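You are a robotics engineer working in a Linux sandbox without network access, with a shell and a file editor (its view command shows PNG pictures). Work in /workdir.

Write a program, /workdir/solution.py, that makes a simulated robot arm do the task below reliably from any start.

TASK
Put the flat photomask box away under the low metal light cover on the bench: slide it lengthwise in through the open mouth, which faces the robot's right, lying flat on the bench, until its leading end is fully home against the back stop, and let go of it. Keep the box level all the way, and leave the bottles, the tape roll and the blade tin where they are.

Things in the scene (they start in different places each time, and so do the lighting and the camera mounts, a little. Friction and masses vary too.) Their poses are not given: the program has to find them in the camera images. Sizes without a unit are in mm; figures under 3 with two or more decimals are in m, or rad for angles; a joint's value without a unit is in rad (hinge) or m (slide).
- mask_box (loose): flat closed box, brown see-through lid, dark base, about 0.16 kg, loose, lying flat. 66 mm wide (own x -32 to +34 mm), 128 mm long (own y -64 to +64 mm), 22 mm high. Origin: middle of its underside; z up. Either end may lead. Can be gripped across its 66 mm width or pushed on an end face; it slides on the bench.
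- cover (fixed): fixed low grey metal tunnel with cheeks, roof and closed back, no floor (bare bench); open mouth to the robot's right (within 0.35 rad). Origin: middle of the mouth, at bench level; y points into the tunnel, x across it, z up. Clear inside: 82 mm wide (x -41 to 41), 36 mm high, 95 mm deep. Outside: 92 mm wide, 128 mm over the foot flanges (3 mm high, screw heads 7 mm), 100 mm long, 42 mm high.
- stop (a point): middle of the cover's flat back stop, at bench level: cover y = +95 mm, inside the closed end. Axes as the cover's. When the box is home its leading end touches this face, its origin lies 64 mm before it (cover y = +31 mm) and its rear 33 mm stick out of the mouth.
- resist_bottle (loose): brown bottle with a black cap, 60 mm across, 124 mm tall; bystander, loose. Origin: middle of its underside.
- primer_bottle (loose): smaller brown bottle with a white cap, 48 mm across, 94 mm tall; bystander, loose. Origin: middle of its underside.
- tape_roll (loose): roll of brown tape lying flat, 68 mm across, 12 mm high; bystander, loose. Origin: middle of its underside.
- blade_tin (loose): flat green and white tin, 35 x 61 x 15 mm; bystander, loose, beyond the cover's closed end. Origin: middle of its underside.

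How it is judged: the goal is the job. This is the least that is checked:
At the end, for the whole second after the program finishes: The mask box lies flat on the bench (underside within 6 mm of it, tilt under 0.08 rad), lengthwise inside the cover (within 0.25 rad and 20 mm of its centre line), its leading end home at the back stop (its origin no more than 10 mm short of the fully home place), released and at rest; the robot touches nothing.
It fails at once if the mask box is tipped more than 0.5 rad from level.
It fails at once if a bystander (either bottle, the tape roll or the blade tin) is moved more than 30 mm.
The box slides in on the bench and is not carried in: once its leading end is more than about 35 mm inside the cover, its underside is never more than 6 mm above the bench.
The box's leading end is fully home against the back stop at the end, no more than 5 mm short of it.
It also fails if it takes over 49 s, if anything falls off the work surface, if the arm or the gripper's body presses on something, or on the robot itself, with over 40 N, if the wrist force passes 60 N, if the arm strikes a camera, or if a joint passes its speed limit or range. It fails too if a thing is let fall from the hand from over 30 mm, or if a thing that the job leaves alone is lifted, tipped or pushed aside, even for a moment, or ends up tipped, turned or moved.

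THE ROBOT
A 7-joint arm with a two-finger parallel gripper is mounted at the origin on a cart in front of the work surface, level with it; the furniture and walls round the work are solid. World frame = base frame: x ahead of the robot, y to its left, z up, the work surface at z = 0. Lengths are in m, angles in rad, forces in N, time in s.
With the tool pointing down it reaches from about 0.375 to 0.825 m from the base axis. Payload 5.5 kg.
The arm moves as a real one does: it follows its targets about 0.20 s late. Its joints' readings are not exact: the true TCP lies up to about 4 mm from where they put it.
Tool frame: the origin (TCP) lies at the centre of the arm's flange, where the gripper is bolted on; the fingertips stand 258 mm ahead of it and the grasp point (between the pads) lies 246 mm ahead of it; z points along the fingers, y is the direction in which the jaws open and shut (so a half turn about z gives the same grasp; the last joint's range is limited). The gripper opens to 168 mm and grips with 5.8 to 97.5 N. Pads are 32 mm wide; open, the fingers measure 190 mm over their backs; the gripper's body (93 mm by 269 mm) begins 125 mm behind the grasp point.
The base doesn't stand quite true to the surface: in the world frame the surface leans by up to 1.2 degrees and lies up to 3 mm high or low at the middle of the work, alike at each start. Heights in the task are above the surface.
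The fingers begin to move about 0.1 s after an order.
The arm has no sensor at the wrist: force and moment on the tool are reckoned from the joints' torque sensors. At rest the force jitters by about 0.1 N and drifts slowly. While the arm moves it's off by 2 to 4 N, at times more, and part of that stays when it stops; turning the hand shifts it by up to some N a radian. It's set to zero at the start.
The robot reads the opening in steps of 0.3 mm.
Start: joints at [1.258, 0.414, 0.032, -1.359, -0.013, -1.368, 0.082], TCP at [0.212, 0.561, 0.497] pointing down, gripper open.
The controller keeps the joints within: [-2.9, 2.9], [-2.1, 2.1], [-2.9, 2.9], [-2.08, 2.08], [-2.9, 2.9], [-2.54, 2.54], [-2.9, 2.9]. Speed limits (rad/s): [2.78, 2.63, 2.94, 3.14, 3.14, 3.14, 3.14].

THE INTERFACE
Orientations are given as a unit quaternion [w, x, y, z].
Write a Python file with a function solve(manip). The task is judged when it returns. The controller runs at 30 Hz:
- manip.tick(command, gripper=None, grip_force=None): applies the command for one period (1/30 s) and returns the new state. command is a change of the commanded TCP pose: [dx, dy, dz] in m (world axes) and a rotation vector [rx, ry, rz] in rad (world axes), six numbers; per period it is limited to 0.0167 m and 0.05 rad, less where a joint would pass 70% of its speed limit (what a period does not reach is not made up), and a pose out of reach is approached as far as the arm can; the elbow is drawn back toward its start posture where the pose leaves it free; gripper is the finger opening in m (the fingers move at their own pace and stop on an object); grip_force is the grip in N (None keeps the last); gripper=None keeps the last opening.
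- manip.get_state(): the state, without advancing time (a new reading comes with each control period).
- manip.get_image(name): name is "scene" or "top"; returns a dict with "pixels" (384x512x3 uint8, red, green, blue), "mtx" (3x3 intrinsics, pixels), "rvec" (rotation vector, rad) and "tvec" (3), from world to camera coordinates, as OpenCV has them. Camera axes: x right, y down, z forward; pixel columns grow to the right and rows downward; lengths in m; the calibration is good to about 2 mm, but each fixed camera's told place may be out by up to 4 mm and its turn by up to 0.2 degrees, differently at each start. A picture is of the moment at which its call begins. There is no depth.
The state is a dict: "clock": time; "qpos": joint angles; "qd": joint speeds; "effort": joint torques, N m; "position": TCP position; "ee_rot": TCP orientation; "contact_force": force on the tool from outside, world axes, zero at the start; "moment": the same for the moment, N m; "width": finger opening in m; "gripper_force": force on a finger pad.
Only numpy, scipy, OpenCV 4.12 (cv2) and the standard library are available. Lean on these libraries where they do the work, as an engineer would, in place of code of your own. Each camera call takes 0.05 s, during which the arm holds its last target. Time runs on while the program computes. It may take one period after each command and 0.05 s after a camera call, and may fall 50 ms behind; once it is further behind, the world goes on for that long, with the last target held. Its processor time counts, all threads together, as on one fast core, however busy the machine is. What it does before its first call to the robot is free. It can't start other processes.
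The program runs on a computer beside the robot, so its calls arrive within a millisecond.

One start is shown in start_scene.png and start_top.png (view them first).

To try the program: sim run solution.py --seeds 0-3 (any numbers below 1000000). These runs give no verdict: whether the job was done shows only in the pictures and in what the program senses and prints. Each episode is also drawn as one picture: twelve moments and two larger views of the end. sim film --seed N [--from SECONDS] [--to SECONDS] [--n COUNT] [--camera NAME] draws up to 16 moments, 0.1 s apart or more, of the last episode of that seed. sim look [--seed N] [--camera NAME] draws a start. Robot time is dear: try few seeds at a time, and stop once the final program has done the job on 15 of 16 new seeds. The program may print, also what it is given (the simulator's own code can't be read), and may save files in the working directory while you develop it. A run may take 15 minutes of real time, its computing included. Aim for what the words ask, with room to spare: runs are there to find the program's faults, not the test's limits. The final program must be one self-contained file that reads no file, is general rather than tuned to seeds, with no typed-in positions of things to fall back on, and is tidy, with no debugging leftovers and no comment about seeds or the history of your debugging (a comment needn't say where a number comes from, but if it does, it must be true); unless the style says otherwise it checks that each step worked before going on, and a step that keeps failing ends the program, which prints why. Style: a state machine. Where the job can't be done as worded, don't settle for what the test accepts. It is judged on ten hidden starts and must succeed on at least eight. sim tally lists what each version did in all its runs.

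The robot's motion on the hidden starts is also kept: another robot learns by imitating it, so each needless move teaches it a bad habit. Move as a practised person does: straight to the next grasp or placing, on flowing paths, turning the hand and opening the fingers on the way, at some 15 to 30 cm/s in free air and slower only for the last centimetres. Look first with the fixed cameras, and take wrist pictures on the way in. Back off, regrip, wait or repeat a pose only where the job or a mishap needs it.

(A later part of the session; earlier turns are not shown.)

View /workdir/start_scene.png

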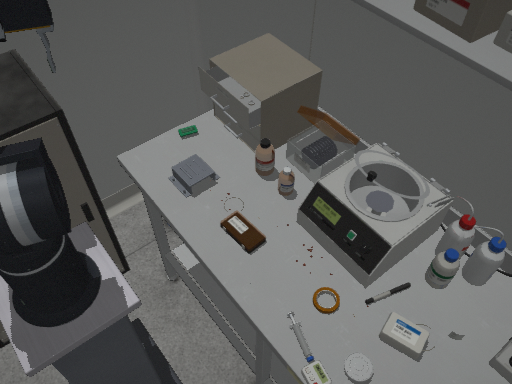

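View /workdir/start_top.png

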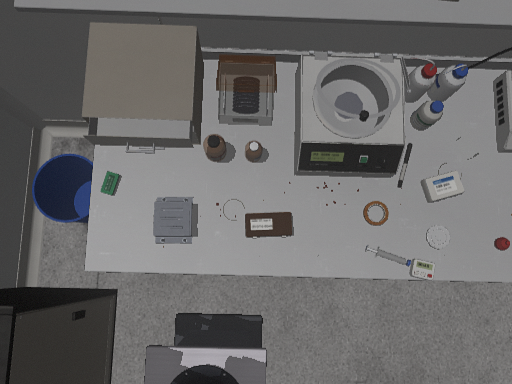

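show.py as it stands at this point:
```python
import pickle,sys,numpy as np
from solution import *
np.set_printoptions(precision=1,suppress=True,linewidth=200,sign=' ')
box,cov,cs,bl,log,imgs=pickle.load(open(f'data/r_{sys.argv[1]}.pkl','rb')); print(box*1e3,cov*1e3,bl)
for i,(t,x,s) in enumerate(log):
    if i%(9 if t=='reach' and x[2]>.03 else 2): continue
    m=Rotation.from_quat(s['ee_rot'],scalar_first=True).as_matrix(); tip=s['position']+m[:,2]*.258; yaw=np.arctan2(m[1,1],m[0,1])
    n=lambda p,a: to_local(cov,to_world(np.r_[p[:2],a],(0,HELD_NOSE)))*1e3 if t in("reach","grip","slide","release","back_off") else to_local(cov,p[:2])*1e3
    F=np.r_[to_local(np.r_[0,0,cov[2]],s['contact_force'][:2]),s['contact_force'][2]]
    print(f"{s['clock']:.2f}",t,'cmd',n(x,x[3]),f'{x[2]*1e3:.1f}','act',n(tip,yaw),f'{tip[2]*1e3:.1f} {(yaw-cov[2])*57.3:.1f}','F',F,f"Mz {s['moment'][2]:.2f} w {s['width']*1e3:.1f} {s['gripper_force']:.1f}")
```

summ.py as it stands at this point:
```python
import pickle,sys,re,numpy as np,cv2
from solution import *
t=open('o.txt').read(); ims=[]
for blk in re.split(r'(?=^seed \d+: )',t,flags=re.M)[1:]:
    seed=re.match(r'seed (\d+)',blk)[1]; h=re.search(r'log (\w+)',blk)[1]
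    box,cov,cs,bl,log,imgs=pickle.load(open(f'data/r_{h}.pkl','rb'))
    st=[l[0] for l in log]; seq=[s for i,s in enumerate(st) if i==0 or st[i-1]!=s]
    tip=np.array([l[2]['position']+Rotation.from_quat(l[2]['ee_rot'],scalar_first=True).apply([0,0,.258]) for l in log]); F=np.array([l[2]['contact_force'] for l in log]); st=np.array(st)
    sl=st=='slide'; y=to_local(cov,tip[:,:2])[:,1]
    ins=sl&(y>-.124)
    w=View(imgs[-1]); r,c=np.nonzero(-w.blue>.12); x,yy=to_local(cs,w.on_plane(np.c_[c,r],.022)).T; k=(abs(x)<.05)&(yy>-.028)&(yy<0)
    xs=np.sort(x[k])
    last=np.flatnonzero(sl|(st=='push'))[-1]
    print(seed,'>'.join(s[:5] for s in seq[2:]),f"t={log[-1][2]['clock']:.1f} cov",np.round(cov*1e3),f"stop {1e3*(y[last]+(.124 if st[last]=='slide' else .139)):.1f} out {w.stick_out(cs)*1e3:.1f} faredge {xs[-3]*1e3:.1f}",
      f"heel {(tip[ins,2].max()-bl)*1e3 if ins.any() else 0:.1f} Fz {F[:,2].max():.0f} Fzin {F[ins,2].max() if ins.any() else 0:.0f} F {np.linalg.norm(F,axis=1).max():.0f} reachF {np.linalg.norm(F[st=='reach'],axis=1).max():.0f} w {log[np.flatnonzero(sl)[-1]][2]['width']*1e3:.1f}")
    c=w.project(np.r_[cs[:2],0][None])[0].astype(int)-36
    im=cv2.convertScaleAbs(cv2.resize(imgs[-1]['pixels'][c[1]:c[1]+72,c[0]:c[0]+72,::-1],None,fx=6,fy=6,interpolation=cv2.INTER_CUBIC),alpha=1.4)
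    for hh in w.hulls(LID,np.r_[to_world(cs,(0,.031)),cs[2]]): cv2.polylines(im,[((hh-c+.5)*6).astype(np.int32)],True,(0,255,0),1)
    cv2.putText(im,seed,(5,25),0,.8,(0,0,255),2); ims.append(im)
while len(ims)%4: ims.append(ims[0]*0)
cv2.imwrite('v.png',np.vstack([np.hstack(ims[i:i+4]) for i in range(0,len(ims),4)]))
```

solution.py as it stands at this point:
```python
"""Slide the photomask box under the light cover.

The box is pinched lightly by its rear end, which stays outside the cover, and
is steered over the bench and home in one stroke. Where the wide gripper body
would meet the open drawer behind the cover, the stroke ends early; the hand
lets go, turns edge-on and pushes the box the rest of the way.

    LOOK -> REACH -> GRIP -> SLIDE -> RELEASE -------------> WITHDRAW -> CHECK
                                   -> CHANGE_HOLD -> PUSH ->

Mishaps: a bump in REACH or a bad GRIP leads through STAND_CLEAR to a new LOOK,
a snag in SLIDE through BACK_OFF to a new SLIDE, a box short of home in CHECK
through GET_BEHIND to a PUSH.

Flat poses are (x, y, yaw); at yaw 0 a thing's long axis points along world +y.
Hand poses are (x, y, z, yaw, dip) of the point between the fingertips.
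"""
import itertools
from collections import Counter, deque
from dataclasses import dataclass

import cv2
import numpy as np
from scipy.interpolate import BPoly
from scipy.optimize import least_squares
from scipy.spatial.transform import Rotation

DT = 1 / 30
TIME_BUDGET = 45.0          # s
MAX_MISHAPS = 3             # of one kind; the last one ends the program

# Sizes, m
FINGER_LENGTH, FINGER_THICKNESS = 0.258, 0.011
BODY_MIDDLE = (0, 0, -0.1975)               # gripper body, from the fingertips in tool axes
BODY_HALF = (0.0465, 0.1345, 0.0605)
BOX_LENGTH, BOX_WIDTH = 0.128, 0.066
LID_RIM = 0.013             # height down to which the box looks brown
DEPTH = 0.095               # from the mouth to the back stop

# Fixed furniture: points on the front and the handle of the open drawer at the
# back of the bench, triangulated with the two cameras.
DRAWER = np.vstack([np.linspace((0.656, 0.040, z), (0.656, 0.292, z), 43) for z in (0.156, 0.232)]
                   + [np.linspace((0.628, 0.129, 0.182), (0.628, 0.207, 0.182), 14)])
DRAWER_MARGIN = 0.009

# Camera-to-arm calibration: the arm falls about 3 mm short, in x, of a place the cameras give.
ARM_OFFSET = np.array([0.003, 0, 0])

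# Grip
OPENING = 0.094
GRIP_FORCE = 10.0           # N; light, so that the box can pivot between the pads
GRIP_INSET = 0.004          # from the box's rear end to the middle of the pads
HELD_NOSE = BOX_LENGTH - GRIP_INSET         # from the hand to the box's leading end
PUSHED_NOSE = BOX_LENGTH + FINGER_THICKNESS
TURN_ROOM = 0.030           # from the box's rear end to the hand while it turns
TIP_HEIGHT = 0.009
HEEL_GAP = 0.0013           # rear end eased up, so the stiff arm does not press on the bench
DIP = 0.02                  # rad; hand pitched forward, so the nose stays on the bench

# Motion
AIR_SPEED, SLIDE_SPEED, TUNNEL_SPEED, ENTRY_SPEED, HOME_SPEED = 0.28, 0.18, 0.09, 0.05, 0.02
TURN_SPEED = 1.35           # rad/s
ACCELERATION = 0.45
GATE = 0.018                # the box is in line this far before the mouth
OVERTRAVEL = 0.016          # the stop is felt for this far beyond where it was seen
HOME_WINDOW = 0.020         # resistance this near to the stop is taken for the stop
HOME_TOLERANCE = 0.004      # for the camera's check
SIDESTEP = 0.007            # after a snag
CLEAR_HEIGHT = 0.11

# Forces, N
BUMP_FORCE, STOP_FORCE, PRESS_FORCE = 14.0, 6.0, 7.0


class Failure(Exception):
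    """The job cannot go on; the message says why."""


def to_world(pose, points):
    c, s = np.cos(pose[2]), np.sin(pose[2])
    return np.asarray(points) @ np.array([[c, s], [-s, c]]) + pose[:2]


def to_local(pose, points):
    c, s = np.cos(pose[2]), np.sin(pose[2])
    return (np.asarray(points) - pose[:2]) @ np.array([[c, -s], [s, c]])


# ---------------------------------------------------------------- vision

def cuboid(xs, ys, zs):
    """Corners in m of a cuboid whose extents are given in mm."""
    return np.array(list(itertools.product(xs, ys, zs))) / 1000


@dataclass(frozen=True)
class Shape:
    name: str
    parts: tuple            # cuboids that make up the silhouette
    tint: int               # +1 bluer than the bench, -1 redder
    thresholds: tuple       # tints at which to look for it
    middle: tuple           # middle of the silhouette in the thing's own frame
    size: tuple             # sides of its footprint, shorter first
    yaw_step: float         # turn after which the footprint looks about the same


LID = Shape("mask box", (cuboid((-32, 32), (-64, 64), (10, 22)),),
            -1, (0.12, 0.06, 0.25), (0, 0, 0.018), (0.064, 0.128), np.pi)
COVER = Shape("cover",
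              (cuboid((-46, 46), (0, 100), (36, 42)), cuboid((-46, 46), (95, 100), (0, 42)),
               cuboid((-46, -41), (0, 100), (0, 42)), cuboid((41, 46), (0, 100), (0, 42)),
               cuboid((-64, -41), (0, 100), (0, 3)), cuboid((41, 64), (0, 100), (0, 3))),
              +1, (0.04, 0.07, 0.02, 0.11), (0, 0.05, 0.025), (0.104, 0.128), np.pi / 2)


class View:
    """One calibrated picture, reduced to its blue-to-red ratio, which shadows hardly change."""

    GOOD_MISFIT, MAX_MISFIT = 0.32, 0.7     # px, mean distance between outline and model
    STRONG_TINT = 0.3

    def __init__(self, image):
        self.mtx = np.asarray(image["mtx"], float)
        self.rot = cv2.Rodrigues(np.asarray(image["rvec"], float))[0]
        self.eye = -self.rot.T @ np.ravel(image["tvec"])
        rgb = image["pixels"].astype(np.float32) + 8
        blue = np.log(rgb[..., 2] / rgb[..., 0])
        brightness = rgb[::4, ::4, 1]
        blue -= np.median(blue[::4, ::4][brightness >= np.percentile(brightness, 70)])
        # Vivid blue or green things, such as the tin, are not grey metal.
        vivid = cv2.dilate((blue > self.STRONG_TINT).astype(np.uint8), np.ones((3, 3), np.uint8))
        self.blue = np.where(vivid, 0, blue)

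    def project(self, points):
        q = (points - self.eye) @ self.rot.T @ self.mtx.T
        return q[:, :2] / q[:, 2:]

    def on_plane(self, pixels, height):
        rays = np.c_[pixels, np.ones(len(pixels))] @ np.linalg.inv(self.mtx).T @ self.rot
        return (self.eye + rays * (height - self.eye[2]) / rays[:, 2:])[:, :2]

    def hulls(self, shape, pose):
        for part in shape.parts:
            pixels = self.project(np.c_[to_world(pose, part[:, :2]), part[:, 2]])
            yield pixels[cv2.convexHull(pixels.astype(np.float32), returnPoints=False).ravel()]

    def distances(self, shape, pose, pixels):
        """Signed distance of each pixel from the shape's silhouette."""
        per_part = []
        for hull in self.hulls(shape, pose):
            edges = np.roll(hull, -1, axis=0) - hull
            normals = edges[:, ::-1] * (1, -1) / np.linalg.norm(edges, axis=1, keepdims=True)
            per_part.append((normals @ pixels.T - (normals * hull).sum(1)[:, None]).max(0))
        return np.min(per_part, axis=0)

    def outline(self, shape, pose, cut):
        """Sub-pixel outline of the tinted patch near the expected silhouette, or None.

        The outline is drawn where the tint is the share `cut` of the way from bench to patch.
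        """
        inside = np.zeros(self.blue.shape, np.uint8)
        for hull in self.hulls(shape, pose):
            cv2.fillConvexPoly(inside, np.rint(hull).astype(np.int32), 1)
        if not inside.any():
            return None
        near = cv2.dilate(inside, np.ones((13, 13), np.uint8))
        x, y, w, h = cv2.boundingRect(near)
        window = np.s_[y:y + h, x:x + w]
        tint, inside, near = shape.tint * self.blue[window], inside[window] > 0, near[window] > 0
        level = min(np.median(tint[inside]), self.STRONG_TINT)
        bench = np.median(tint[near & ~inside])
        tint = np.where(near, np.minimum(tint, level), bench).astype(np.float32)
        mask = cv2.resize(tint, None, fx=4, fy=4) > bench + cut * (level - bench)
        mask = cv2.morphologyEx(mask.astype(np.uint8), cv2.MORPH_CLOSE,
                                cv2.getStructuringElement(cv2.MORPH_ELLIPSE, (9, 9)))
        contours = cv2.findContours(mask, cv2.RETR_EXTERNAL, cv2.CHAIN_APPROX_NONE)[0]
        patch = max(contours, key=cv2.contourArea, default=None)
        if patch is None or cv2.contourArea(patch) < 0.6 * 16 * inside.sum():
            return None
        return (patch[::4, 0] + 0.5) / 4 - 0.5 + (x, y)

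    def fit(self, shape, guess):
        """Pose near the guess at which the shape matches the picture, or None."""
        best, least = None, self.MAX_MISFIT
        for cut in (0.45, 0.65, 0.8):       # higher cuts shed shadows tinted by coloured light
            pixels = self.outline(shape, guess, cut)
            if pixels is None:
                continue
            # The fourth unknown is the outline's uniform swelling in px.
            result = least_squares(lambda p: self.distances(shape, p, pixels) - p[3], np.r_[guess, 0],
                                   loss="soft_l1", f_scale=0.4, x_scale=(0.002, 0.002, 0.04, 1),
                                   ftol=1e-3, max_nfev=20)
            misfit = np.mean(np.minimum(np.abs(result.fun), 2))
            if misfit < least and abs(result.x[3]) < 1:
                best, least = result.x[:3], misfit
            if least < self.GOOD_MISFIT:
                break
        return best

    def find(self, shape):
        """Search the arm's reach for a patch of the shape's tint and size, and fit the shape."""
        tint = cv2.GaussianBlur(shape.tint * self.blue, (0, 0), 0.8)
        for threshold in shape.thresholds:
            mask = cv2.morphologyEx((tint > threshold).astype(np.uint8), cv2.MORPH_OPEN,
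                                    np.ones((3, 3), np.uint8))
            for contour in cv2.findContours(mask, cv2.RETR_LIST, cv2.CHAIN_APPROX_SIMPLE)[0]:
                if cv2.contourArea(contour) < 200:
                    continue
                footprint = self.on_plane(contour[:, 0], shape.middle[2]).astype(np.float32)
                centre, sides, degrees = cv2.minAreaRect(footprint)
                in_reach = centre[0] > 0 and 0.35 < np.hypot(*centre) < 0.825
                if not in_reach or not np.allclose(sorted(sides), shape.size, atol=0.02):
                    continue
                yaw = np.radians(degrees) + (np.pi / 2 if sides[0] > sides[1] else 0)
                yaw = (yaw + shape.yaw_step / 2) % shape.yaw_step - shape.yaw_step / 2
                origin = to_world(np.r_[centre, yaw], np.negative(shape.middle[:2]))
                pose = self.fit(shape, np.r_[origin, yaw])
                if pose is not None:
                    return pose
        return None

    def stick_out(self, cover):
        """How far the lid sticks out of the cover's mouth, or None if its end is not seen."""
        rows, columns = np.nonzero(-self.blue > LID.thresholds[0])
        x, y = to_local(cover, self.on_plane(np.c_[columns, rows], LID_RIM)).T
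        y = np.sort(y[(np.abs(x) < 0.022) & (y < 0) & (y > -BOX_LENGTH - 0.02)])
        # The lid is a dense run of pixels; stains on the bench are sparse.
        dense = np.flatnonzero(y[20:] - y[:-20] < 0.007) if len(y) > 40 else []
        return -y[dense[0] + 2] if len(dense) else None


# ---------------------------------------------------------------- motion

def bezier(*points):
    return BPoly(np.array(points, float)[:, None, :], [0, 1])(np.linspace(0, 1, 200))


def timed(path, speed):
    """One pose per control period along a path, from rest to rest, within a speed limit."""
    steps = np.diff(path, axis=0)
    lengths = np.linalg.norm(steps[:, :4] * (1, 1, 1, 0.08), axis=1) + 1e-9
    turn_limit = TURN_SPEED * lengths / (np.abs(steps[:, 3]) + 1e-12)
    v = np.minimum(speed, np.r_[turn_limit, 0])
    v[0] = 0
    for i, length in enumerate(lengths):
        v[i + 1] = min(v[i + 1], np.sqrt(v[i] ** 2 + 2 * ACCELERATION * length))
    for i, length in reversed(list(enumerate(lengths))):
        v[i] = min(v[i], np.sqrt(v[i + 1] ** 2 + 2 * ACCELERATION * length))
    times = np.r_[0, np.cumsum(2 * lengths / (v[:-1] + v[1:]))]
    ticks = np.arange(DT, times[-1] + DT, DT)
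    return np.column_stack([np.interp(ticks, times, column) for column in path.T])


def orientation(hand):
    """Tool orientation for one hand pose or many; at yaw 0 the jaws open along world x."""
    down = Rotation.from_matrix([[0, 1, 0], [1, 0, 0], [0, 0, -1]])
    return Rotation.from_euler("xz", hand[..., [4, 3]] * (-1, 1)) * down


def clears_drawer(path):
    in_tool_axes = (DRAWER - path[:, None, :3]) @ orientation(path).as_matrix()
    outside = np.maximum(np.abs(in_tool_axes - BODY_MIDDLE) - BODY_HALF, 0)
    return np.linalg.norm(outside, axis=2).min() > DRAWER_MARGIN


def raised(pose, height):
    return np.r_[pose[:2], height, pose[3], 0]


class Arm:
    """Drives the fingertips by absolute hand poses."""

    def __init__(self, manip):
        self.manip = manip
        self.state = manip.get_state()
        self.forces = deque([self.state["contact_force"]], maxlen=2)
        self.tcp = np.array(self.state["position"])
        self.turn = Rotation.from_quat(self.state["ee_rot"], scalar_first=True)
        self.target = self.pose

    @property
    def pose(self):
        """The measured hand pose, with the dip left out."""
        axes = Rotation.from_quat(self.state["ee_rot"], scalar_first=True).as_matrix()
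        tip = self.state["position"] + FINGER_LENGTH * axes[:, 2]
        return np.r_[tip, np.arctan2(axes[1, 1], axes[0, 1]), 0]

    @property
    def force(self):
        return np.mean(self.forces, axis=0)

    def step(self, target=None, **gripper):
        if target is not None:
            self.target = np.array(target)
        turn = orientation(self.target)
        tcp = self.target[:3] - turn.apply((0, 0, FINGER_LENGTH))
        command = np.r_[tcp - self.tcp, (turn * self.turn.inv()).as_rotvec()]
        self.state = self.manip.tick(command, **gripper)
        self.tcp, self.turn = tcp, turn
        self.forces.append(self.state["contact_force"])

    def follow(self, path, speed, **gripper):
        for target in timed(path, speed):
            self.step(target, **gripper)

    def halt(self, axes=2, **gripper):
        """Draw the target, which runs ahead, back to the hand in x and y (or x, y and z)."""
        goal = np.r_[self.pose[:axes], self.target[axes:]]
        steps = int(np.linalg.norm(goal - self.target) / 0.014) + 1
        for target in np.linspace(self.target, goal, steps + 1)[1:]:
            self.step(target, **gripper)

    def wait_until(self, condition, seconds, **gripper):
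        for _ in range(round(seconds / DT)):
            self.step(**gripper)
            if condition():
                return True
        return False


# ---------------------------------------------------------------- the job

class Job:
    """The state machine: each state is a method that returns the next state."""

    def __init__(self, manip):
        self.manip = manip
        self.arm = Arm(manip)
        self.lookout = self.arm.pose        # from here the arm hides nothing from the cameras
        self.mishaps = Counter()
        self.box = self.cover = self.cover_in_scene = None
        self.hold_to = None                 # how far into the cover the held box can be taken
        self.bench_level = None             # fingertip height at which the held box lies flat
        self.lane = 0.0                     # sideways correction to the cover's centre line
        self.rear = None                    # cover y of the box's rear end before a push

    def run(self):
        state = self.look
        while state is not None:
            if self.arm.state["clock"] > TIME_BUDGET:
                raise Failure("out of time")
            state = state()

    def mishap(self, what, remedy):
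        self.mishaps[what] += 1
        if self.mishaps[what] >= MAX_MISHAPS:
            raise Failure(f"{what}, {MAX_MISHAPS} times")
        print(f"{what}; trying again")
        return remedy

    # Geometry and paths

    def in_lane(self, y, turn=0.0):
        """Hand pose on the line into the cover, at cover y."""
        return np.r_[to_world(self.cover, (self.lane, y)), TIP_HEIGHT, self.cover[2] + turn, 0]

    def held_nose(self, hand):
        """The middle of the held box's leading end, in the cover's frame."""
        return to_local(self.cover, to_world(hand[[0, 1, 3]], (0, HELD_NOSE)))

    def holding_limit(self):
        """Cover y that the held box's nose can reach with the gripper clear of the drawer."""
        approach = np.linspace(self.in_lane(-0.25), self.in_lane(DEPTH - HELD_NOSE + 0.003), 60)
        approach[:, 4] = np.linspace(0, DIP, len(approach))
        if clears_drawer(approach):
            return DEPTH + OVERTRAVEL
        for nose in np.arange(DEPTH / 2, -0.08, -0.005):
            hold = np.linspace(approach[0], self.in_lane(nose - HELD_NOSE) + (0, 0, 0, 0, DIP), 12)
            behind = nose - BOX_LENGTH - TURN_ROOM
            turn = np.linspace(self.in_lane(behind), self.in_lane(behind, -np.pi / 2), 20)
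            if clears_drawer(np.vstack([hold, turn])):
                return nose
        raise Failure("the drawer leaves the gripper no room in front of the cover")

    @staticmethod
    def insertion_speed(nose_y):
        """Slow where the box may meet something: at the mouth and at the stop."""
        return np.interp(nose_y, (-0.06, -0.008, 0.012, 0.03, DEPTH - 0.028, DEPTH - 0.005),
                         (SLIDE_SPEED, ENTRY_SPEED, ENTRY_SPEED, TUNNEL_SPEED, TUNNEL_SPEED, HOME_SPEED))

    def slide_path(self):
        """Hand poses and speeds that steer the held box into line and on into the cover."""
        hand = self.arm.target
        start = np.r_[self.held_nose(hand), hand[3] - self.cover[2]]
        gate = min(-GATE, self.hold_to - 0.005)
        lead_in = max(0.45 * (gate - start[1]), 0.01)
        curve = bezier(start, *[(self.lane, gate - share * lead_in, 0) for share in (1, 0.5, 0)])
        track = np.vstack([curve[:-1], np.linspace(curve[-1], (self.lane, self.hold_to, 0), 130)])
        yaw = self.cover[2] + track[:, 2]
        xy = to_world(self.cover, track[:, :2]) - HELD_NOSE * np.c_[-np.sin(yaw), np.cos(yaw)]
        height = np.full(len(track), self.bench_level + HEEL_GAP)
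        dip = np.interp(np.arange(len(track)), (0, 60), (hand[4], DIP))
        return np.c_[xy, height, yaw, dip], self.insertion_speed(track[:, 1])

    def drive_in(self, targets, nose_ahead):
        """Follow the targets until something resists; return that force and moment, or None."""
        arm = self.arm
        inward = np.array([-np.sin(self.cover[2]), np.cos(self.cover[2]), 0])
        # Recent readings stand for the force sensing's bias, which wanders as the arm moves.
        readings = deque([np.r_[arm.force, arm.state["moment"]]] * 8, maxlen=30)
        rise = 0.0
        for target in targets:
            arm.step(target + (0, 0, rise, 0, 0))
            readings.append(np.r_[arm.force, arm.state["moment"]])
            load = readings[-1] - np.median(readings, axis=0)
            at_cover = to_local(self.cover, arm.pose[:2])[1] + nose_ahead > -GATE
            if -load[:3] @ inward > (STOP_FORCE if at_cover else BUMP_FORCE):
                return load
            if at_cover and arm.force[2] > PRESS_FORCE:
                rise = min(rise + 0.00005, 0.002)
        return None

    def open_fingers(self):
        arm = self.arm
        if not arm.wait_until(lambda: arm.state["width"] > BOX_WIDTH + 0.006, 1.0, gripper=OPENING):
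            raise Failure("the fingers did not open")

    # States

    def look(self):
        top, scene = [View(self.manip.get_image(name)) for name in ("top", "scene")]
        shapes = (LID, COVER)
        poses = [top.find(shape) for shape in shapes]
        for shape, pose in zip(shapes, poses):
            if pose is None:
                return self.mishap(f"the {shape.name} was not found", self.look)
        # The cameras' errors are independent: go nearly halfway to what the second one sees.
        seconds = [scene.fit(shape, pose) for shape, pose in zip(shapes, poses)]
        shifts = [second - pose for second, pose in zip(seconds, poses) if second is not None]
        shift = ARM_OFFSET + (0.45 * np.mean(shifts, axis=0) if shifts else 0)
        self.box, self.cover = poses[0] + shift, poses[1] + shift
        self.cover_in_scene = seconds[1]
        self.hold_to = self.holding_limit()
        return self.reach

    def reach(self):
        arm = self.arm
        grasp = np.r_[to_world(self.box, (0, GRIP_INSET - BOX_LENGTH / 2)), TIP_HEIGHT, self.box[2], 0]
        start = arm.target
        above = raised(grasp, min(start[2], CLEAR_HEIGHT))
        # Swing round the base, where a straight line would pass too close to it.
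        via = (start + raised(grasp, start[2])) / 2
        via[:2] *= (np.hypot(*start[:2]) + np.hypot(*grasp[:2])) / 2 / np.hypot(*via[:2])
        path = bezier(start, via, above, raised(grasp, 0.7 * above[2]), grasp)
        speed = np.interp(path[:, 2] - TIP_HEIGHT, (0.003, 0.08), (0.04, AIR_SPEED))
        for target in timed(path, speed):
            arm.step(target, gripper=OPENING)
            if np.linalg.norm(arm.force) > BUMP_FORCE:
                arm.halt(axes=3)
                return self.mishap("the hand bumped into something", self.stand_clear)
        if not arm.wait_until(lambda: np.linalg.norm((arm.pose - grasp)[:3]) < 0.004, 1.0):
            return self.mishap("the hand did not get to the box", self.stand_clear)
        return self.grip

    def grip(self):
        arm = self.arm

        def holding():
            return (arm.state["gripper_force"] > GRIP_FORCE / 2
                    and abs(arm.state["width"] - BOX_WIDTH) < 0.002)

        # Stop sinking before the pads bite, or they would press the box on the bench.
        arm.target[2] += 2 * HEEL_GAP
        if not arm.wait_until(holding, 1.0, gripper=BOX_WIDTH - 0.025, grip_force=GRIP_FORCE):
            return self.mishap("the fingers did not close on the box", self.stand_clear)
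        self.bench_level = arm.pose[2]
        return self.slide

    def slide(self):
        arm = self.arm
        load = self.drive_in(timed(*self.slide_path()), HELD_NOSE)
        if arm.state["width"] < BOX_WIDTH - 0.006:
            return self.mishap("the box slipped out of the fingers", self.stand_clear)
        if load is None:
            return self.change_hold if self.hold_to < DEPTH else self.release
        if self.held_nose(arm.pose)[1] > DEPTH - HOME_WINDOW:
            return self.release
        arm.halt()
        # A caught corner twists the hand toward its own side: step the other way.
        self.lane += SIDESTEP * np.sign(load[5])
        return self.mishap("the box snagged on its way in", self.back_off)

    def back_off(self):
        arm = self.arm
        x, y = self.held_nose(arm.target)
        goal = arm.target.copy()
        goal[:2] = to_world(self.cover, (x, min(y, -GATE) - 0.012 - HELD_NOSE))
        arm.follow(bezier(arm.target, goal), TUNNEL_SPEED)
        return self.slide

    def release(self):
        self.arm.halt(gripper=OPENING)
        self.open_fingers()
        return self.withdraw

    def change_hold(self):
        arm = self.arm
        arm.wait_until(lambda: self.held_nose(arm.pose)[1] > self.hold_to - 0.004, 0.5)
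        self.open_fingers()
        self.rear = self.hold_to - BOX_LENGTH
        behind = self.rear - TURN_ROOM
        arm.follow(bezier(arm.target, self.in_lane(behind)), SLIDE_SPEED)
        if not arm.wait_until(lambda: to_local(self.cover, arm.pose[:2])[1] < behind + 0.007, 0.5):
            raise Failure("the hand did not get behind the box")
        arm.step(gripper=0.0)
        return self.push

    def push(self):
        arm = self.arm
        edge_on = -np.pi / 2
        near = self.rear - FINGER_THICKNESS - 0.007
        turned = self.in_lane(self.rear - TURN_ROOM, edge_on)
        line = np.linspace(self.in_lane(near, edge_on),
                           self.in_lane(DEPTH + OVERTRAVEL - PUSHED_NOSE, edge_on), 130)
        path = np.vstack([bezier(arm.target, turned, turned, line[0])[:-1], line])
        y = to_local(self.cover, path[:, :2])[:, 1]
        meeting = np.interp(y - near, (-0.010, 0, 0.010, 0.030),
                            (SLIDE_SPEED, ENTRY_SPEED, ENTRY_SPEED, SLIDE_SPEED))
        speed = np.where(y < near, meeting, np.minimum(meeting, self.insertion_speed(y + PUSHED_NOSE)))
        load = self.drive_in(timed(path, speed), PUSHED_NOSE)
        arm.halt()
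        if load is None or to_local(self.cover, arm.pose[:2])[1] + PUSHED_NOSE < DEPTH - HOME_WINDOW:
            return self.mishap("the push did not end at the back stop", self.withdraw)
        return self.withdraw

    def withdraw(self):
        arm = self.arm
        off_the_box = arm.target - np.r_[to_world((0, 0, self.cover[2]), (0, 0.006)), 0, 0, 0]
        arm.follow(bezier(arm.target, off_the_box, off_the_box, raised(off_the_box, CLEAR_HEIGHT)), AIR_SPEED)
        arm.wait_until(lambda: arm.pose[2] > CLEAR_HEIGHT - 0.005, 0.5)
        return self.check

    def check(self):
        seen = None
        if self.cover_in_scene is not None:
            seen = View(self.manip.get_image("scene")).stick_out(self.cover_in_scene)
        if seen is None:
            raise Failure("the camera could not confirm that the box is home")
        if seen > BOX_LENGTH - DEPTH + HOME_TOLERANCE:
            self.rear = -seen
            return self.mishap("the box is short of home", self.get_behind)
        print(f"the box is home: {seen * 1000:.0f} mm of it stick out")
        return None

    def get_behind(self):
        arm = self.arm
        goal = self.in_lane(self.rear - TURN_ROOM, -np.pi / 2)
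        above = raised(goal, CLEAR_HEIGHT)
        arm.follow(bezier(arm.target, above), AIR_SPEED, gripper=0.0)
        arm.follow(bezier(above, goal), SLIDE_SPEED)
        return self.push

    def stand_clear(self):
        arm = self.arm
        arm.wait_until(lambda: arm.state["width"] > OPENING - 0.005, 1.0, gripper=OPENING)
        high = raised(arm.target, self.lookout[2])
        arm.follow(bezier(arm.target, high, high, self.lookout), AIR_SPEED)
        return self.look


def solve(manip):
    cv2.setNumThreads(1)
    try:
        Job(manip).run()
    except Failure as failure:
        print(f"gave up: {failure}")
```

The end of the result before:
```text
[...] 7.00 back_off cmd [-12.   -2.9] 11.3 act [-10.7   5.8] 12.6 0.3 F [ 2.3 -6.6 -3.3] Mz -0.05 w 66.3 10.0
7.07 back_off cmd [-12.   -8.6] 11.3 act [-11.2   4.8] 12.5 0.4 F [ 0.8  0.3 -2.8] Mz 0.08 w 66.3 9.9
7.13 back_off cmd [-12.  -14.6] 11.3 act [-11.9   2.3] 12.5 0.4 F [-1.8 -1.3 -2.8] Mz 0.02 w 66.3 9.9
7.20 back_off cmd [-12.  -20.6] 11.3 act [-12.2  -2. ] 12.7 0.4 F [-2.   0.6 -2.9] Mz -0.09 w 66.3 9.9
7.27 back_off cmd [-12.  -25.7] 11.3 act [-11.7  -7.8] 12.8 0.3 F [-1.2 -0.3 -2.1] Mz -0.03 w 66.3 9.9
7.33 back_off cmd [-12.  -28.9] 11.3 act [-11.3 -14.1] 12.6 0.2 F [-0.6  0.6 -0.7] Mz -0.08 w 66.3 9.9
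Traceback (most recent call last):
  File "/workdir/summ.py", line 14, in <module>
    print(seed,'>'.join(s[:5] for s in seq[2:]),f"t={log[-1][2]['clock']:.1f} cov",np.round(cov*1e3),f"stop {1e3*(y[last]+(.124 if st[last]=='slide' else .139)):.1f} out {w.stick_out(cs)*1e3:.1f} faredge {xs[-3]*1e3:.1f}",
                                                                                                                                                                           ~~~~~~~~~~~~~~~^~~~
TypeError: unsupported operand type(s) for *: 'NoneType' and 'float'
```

```bash
cd /workdir; python3 - <<'E'
s=open('solution.py').read()
def rep(a,b):
    global s
    assert s.count(a)==1,a
    s=s.replace(a,b)
i=s.index("    def drive_in("); j=s.index("    def open_fingers(")
s=s[:i]+'''    def drive_in(self, targets, nose_ahead):
        """Follow the targets toward the stop; return whether something resisted on the way."""
        arm = self.arm
        # Recent readings stand for the force sensing's bias, which wanders as the arm moves.
        readings = deque([arm.force] * 8, maxlen=30)
        rise = 0.0
        for target in targets:
            arm.step(target + (0, 0, rise, 0, 0))
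            readings.append(arm.force)
            self.force_bias = np.median(readings, axis=0)
            at_cover = to_local(self.cover, arm.pose[:2])[1] + nose_ahead > -GATE
            if -self.load()[1] > (STOP_FORCE if at_cover else BUMP_FORCE):
                return True
            if at_cover and arm.force[2] > PRESS_FORCE:
                rise = min(rise + 0.00005, 0.002)
        return False

    def load(self):
        """Horizontal force on the hand, in the cover's axes."""
        return to_local((0, 0, self.cover[2]), (self.arm.force - self.force_bias)[:2])

'''+s[j:]
rep("        self.rear = None  ","        self.force_bias = np.zeros(3)\n        self.rear = None  ")
rep("load = self.drive_in(timed(*","resisted = self.drive_in(timed(*")
rep("        if load is None:\n","        if not resisted:\n")
rep("load = self.drive_in(timed(path","resisted = self.drive_in(timed(path")
rep("if load is None or to_local","if not resisted or to_local")
rep('''        arm.halt()
        # A caught corner twists the hand toward its own side: step the other way.
        self.lane += SIDESTEP * np.sign(load[5])
''','''        arm.halt()
        arm.step()
        # A caught corner pushes back along the line to the pads, so away from its own side.
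        self.lane += SIDESTEP * np.sign(self.load()[0])
''')
open('solution.py','w').write(s)
E
sed -i 's/{w.stick_out(cs)\*1e3:.1f}/{(w.stick_out(cs) or 0)*1e3:.1f}/; s/xs=np.sort(x\[k\])/xs=np.r_[0,0,0,np.sort(x[k])]/' summ.py
sed -i '/if N\[0\]==1/d' inj1.py
for k in 1 2; do cat solution.py inj$k.py dev_tail.py > dev.py; sim run dev.py --seeds $((k==1?200:207)) | tee o.txt;  python3 summ.py; python3 show.py $(awk '/log /{print $2}' o.txt) | grep -B2 -A0 -m2 back_off; done
```

```text
seed 200: ran (11.47 s)
  peaks (forces smoothed over 0.04 s; joint_speed as a share of its limit): {'wrist_N': 21.22, 'joint_speed': 0.23}
  printed:
    the box snagged on its way in; trying again
    the box snagged on its way in; trying again
    gave up the box snagged on its way in, 3 times
    log 3af3a4
seed 200 drawn, picture: /workdir/pics/film_29_200.png
1 run
200 slide>back_>slide>back_>slide t=10.2 cov [ 512.   83. -229.] stop 10.2 out 0.0 faredge 0.0 heel 3.1 Fz 2 Fzin -0 F 23 reachF 5 w 67.3
6.80 slide cmd [ 13.   12.5] 11.4 act [ 13.3   2.8] 12.1 -0.1 F [ -2.1 -11.   -1.5] Mz -0.42 w 65.8 10.0
6.87 slide cmd [ 12.4   3.4] 11.4 act [ 11.8   3.9] 11.9 -0.0 F [ -7.3 -21.6  -1.3] Mz -0.34 w 66.0 10.1
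6.93 back_off cmd [ 12.4   3.1] 11.4 act [ 10.5   5.2] 11.6 0.0 F [ -8.6 -20.1  -0.2] Mz 0.12 w 66.3 10.1
7.00 back_off cmd [ 12.4   1.1] 11.4 act [ 10.6   5.3] 11.6 0.0 F [ -4.5 -15.5  -0.2] Mz -0.11 w 66.3 10.1
seed 207: ran (11.43 s)
  peaks (forces smoothed over 0.04 s; joint_speed as a share of its limit): {'wrist_N': 23.57, 'joint_speed': 0.22}
  printed:
    the box snagged on its way in; trying again
    the box snagged on its way in; trying again
    gave up the box snagged on its way in, 3 times
    log 82dac2
seed 207 drawn, picture: /workdir/pics/film_30_207.png
1 run
207 slide>back_>slide>back_>slide t=10.1 cov [492.  65.  47.] stop 11.8 out 0.0 faredge 0.0 heel 2.4 Fz 5 Fzin 1 F 26 reachF 5 w 67.8
6.80 slide cmd [-13.   12.7] 11.3 act [-12.3   3.4] 11.8 0.1 F [  3.4 -22.2  -2.1] Mz -0.05 w 66.0 10.1
6.87 slide cmd [-12.    3.4] 11.3 act [-10.6   4.9] 12.4 0.2 F [  6.6 -23.8  -2.7] Mz -0.06 w 66.3 10.2
6.93 back_off cmd [-12.    2.4] 11.3 act [-10.4   6.1] 12.6 0.2 F [  6.6 -20.3  -2.8] Mz -0.05 w 66.6 10.2
7.00 back_off cmd [-12.   -0.6] 11.3 act [-10.6   5.9] 12.6 0.2 F [  3.7 -11.   -3.2] Mz -0.08 w 66.6 10.0
Exception ignored on flushing sys.stdout:
BrokenPipeError: [Errno 32] Broken pipe
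Exception ignored on flushing sys.stdout:
BrokenPipeError: [Errno 32] Broken pipe
```

```bash
cd /workdir; python3 show.py 82dac2 | tail -n 56; sim film --seed 207 --from 6.5 --to 10.2 --n 12
```

```text
6.47 slide cmd [-13.  -4.] 11.3 act [-13.  -13.9] 11.8 0.1 F [-0.8 -0.9 -2.4] Mz 0.03 w 66.0 10.0
6.53 slide cmd [-13.   -0.7] 11.3 act [-12.9  -9.9] 11.7 0.1 F [-0.7 -0.3 -1.7] Mz -0.03 w 66.0 10.0
6.60 slide cmd [-13.    2.7] 11.3 act [-12.9  -6.2] 11.7 0.1 F [ 0.5 -0.4 -1.1] Mz 0.03 w 66.0 10.0
6.67 slide cmd [-13.   6.] 11.3 act [-12.8  -2.7] 11.7 0.1 F [ 0.1 -0.9 -1.4] Mz 0.05 w 66.0 10.0
6.73 slide cmd [-13.    9.3] 11.3 act [-12.8   0.7] 11.7 0.0 F [-2.1 -2.  -2.7] Mz -0.03 w 66.0 10.0
6.80 slide cmd [-13.   12.7] 11.3 act [-12.3   3.4] 11.8 0.1 F [  3.4 -22.2  -2.1] Mz -0.05 w 66.0 10.1
6.87 slide cmd [-12.    3.4] 11.3 act [-10.6   4.9] 12.4 0.2 F [  6.6 -23.8  -2.7] Mz -0.06 w 66.3 10.2
6.93 back_off cmd [-12.    2.4] 11.3 act [-10.4   6.1] 12.6 0.2 F [  6.6 -20.3  -2.8] Mz -0.05 w 66.6 10.2
7.00 back_off cmd [-12.   -0.6] 11.3 act [-10.6   5.9] 12.6 0.2 F [  3.7 -11.   -3.2] Mz -0.08 w 66.6 10.0
7.07 back_off cmd [-12.   -5.6] 11.3 act [-11.1   5.3] 12.5 0.4 F [ 0.8 -0.2 -3. ] Mz 0.08 w 66.6 9.9
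7.13 back_off cmd [-12.  -11.6] 11.3 act [-11.6   3.7] 12.4 0.4 F [-1.7 -1.4 -2.9] Mz 0.04 w 66.6 9.9
7.20 back_off cmd [-12.  -17.6] 11.3 act [-12.2   0.3] 12.6 0.4 F [-2.1  0.5 -3. ] Mz -0.08 w 66.6 9.9
7.27 back_off cmd [-12.  -23.4] 11.3 act [-11.9  -4.9] 12.8 0.4 F [-1.4 -0.2 -2.1] Mz -0.03 w 66.6 9.9
7.33 back_off cmd [-12.  -27.6] 11.3 act [-11.4 -11. ] 12.7 0.3 F [-0.7  0.9 -0.6] Mz -0.08 w 66.6 9.9
7.40 back_off cmd [-12.  -29.7] 11.3 act [-11.3 -17.5] 12.4 0.1 F [-0.3 -1.5 -3.9] Mz 0.05 w 66.6 9.9
7.47 back_off cmd [-12. -30.] 11.3 act [-11.5 -23.3] 12.1 -0.0 F [-1.  -1.4 -1.7] Mz -0.03 w 66.6 9.9
7.53 slide cmd [-11.1 -29.6] 11.3 act [-11.7 -27.3] 11.8 -0.1 F [-2.9 -1.5 -3.5] Mz -0.16 w 66.6 9.9
7.60 slide cmd [ -8.6 -28. ] 11.3 act [-11.9 -29.3] 11.7 -0.2 F [-2.1 -1.1 -2.6] Mz -0.08 w 66.6 9.9
7.67 slide cmd [ -6.4 -23.6] 11.3 act [-11.5 -29.6] 11.8 -0.1 F [-3.3 -0.1 -3.6] Mz -0.11 w 66.6 9.9
7.73 slide cmd [ -6.  -18.2] 11.3 act [-10.2 -29.7] 12.0 -0.1 F [-1.6 -1.4 -3.2] Mz -0.00 w 66.6 9.9
7.80 slide cmd [ -6.  -13.6] 11.3 act [ -7.9 -28.4] 12.1 -0.3 F [-0.3 -2.7 -3.1] Mz 0.06 w 66.6 9.9
7.87 slide cmd [-6.  -9.6] 11.3 act [ -6.5 -24.8] 12.0 -0.4 F [ 0.6 -1.9 -2.2] Mz 0.10 w 66.6 9.9
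7.93 slide cmd [-6.  -6.2] 11.3 act [ -5.7 -19.8] 12.0 -0.3 F [ 0.6 -3.1 -2.3] Mz 0.25 w 66.6 9.9
8.00 slide cmd [-6.  -2.9] 11.3 act [ -4.9 -14.8] 12.0 -0.2 F [-0.7 -1.4 -2.2] Mz 0.04 w 66.6 9.9
8.07 slide cmd [-6.   0.4] 11.3 act [ -4.4 -10.2] 11.9 -0.1 F [ 1.  -0.8 -2.9] Mz 0.08 w 66.6 9.9
8.13 slide cmd [-6.   3.8] 11.3 act [-5. -6.] 11.3 -0.1 F [ 1.6  0.4  0. ] Mz 0.04 w 66.6 9.9
8.20 slide cmd [-6.   7.1] 11.3 act [-6.1 -2.1] 10.9 -0.1 F [ 0.3 -4.3  4.8] Mz 0.18 w 66.6 10.0
8.27 slide cmd [-6.  10.4] 11.3 act [-6.5  1.4] 11.0 -0.1 F [-1.3 -2.7 -2.2] Mz 0.05 w 66.6 9.9
8.33 slide cmd [-6.  13.8] 11.3 act [-6.9  4.9] 11.2 -0.1 F [-1.8 -1.3 -3.5] Mz -0.02 w 66.6 9.9
8.40 slide cmd [-7.   6.1] 11.3 act [-6.3  6.7] 11.8 0.0 F [  6.4 -21.8  -3. ] Mz -0.06 w 66.6 10.2
8.47 back_off cmd [-7.   5.9] 11.3 act [-4.6  8.7] 12.5 0.1 F [ 11.1 -22.7  -2.1] Mz -0.10 w 67.1 10.1
8.53 back_off cmd [-7.   3.9] 11.3 act [-4.4  8.9] 12.8 0.1 F [  7.5 -20.   -2.4] Mz -0.14 w 67.1 10.2
8.60 back_off cmd [-7.  -0.1] 11.3 act [-5.3  8.5] 12.6 0.3 F [ 0.6 -2.6 -3.7] Mz -0.10 w 67.1 9.9
8.67 back_off cmd [-7.  -5.9] 11.3 act [-6.2  7.8] 12.3 0.3 F [-0.3 -0.3 -4.1] Mz 0.08 w 67.1 9.9
8.73 back_off cmd [ -7.  -11.9] 11.3 act [-6.9  5.3] 12.3 0.4 F [-0.9  1.  -1.7] Mz -0.06 w 67.1 9.9
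8.80 back_off cmd [ -7.  -17.9] 11.3 act [-7.5  0.8] 12.2 0.4 F [ 0.4  1.6 -3.5] Mz -0.04 w 67.1 9.9
8.87 back_off cmd [ -7.  -23.6] 11.3 act [-8.1 -5. ] 12.3 0.3 F [-0.1  1.  -5.6] Mz -0.02 w 67.1 9.9
8.93 back_off cmd [ -7.  -27.7] 11.3 act [ -7.9 -11.4] 12.4 0.2 F [-2.3  0.3 -3.3] Mz -0.13 w 67.1 9.9
9.00 back_off cmd [ -7.  -29.7] 11.3 act [ -7.2 -17.7] 12.5 0.1 F [-2.8  0.9 -1.9] Mz -0.28 w 67.1 9.9
9.07 back_off cmd [ -7. -30.] 11.3 act [ -6.7 -23.1] 12.3 -0.0 F [-1.8  0.1 -1.8] Mz -0.16 w 67.1 9.9
9.13 slide cmd [ -6.  -29.7] 11.3 act [ -6.7 -26.7] 11.9 -0.1 F [-1.4 -2.8 -2.4] Mz 0.01 w 67.1 9.9
9.20 slide cmd [ -3.2 -28.6] 11.3 act [ -6.8 -28.4] 11.7 -0.1 F [ 0.7 -0.1 -1.4] Mz 0.01 w 67.1 9.9
9.27 slide cmd [  0.1 -24.9] 11.3 act [ -6.5 -28.9] 11.7 -0.1 F [-0.9 -0.4 -1.4] Mz 0.03 w 67.1 9.9
9.33 slide cmd [  1.  -19.4] 11.3 act [ -5. -29.] 11.9 -0.1 F [-0.5 -0.2 -2.1] Mz 0.05 w 67.1 9.9
9.40 slide cmd [  1.  -14.6] 11.3 act [ -2.2 -28.4] 12.1 -0.3 F [-0.5 -1.3 -2.6] Mz -0.02 w 67.1 9.9
9.47 slide cmd [  1.  -10.5] 11.3 act [  0.  -25.5] 12.0 -0.4 F [ 2.1 -0.1 -2.7] Mz 0.05 w 67.1 9.9
9.53 slide cmd [ 1. -7.] 11.3 act [  0.9 -20.8] 11.9 -0.4 F [-0.  -0.9 -0.5] Mz 0.05 w 67.1 9.9
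9.60 slide cmd [ 1.  -3.7] 11.3 act [  1.7 -15.5] 11.8 -0.3 F [ 0.2 -0.3 -1.5] Mz 0.03 w 67.1 9.9
9.67 slide cmd [ 1.  -0.3] 11.3 act [  2.5 -10.4] 11.7 -0.1 F [-0.8 -0.7 -1.6] Mz -0.01 w 67.1 9.9
9.73 slide cmd [ 1.  3.] 11.3 act [ 2.4 -6.1] 11.4 -0.1 F [ 0.1 -2.1 -2.2] Mz 0.11 w 67.1 9.9
9.80 slide cmd [ 1.   6.3] 11.3 act [ 1.4 -2.5] 10.9 -0.0 F [ 1.6 -2.2  4. ] Mz 0.13 w 67.1 10.0
9.87 slide cmd [ 1.   9.7] 11.3 act [ 0.8  0.6] 11.0 0.0 F [ 0.6 -2.1  0.6] Mz 0.09 w 67.1 9.9
9.93 slide cmd [  1.  13.] 11.3 act [ 0.3  3.9] 11.1 -0.0 F [ 0.5 -1.2 -2. ] Mz 0.08 w 67.1 9.9
10.00 slide cmd [  1.   16.8] 11.3 act [-0.1  7.2] 11.4 -0.0 F [-0.1 -1.1 -2.4] Mz 0.04 w 67.1 9.9
10.07 slide cmd [  1.   21.1] 11.3 act [ 0.3  9.6] 11.8 0.1 F [  5.2 -20.2  -3.4] Mz 0.15 w 67.1 10.4
10.13 slide cmd [ 0.4  9.6] 11.3 act [  2.3  11.8] 12.5 0.1 F [ 11.7 -22.5  -3.3] Mz -0.01 w 67.8 10.4
picture: /workdir/pics/part_0_207.png
```

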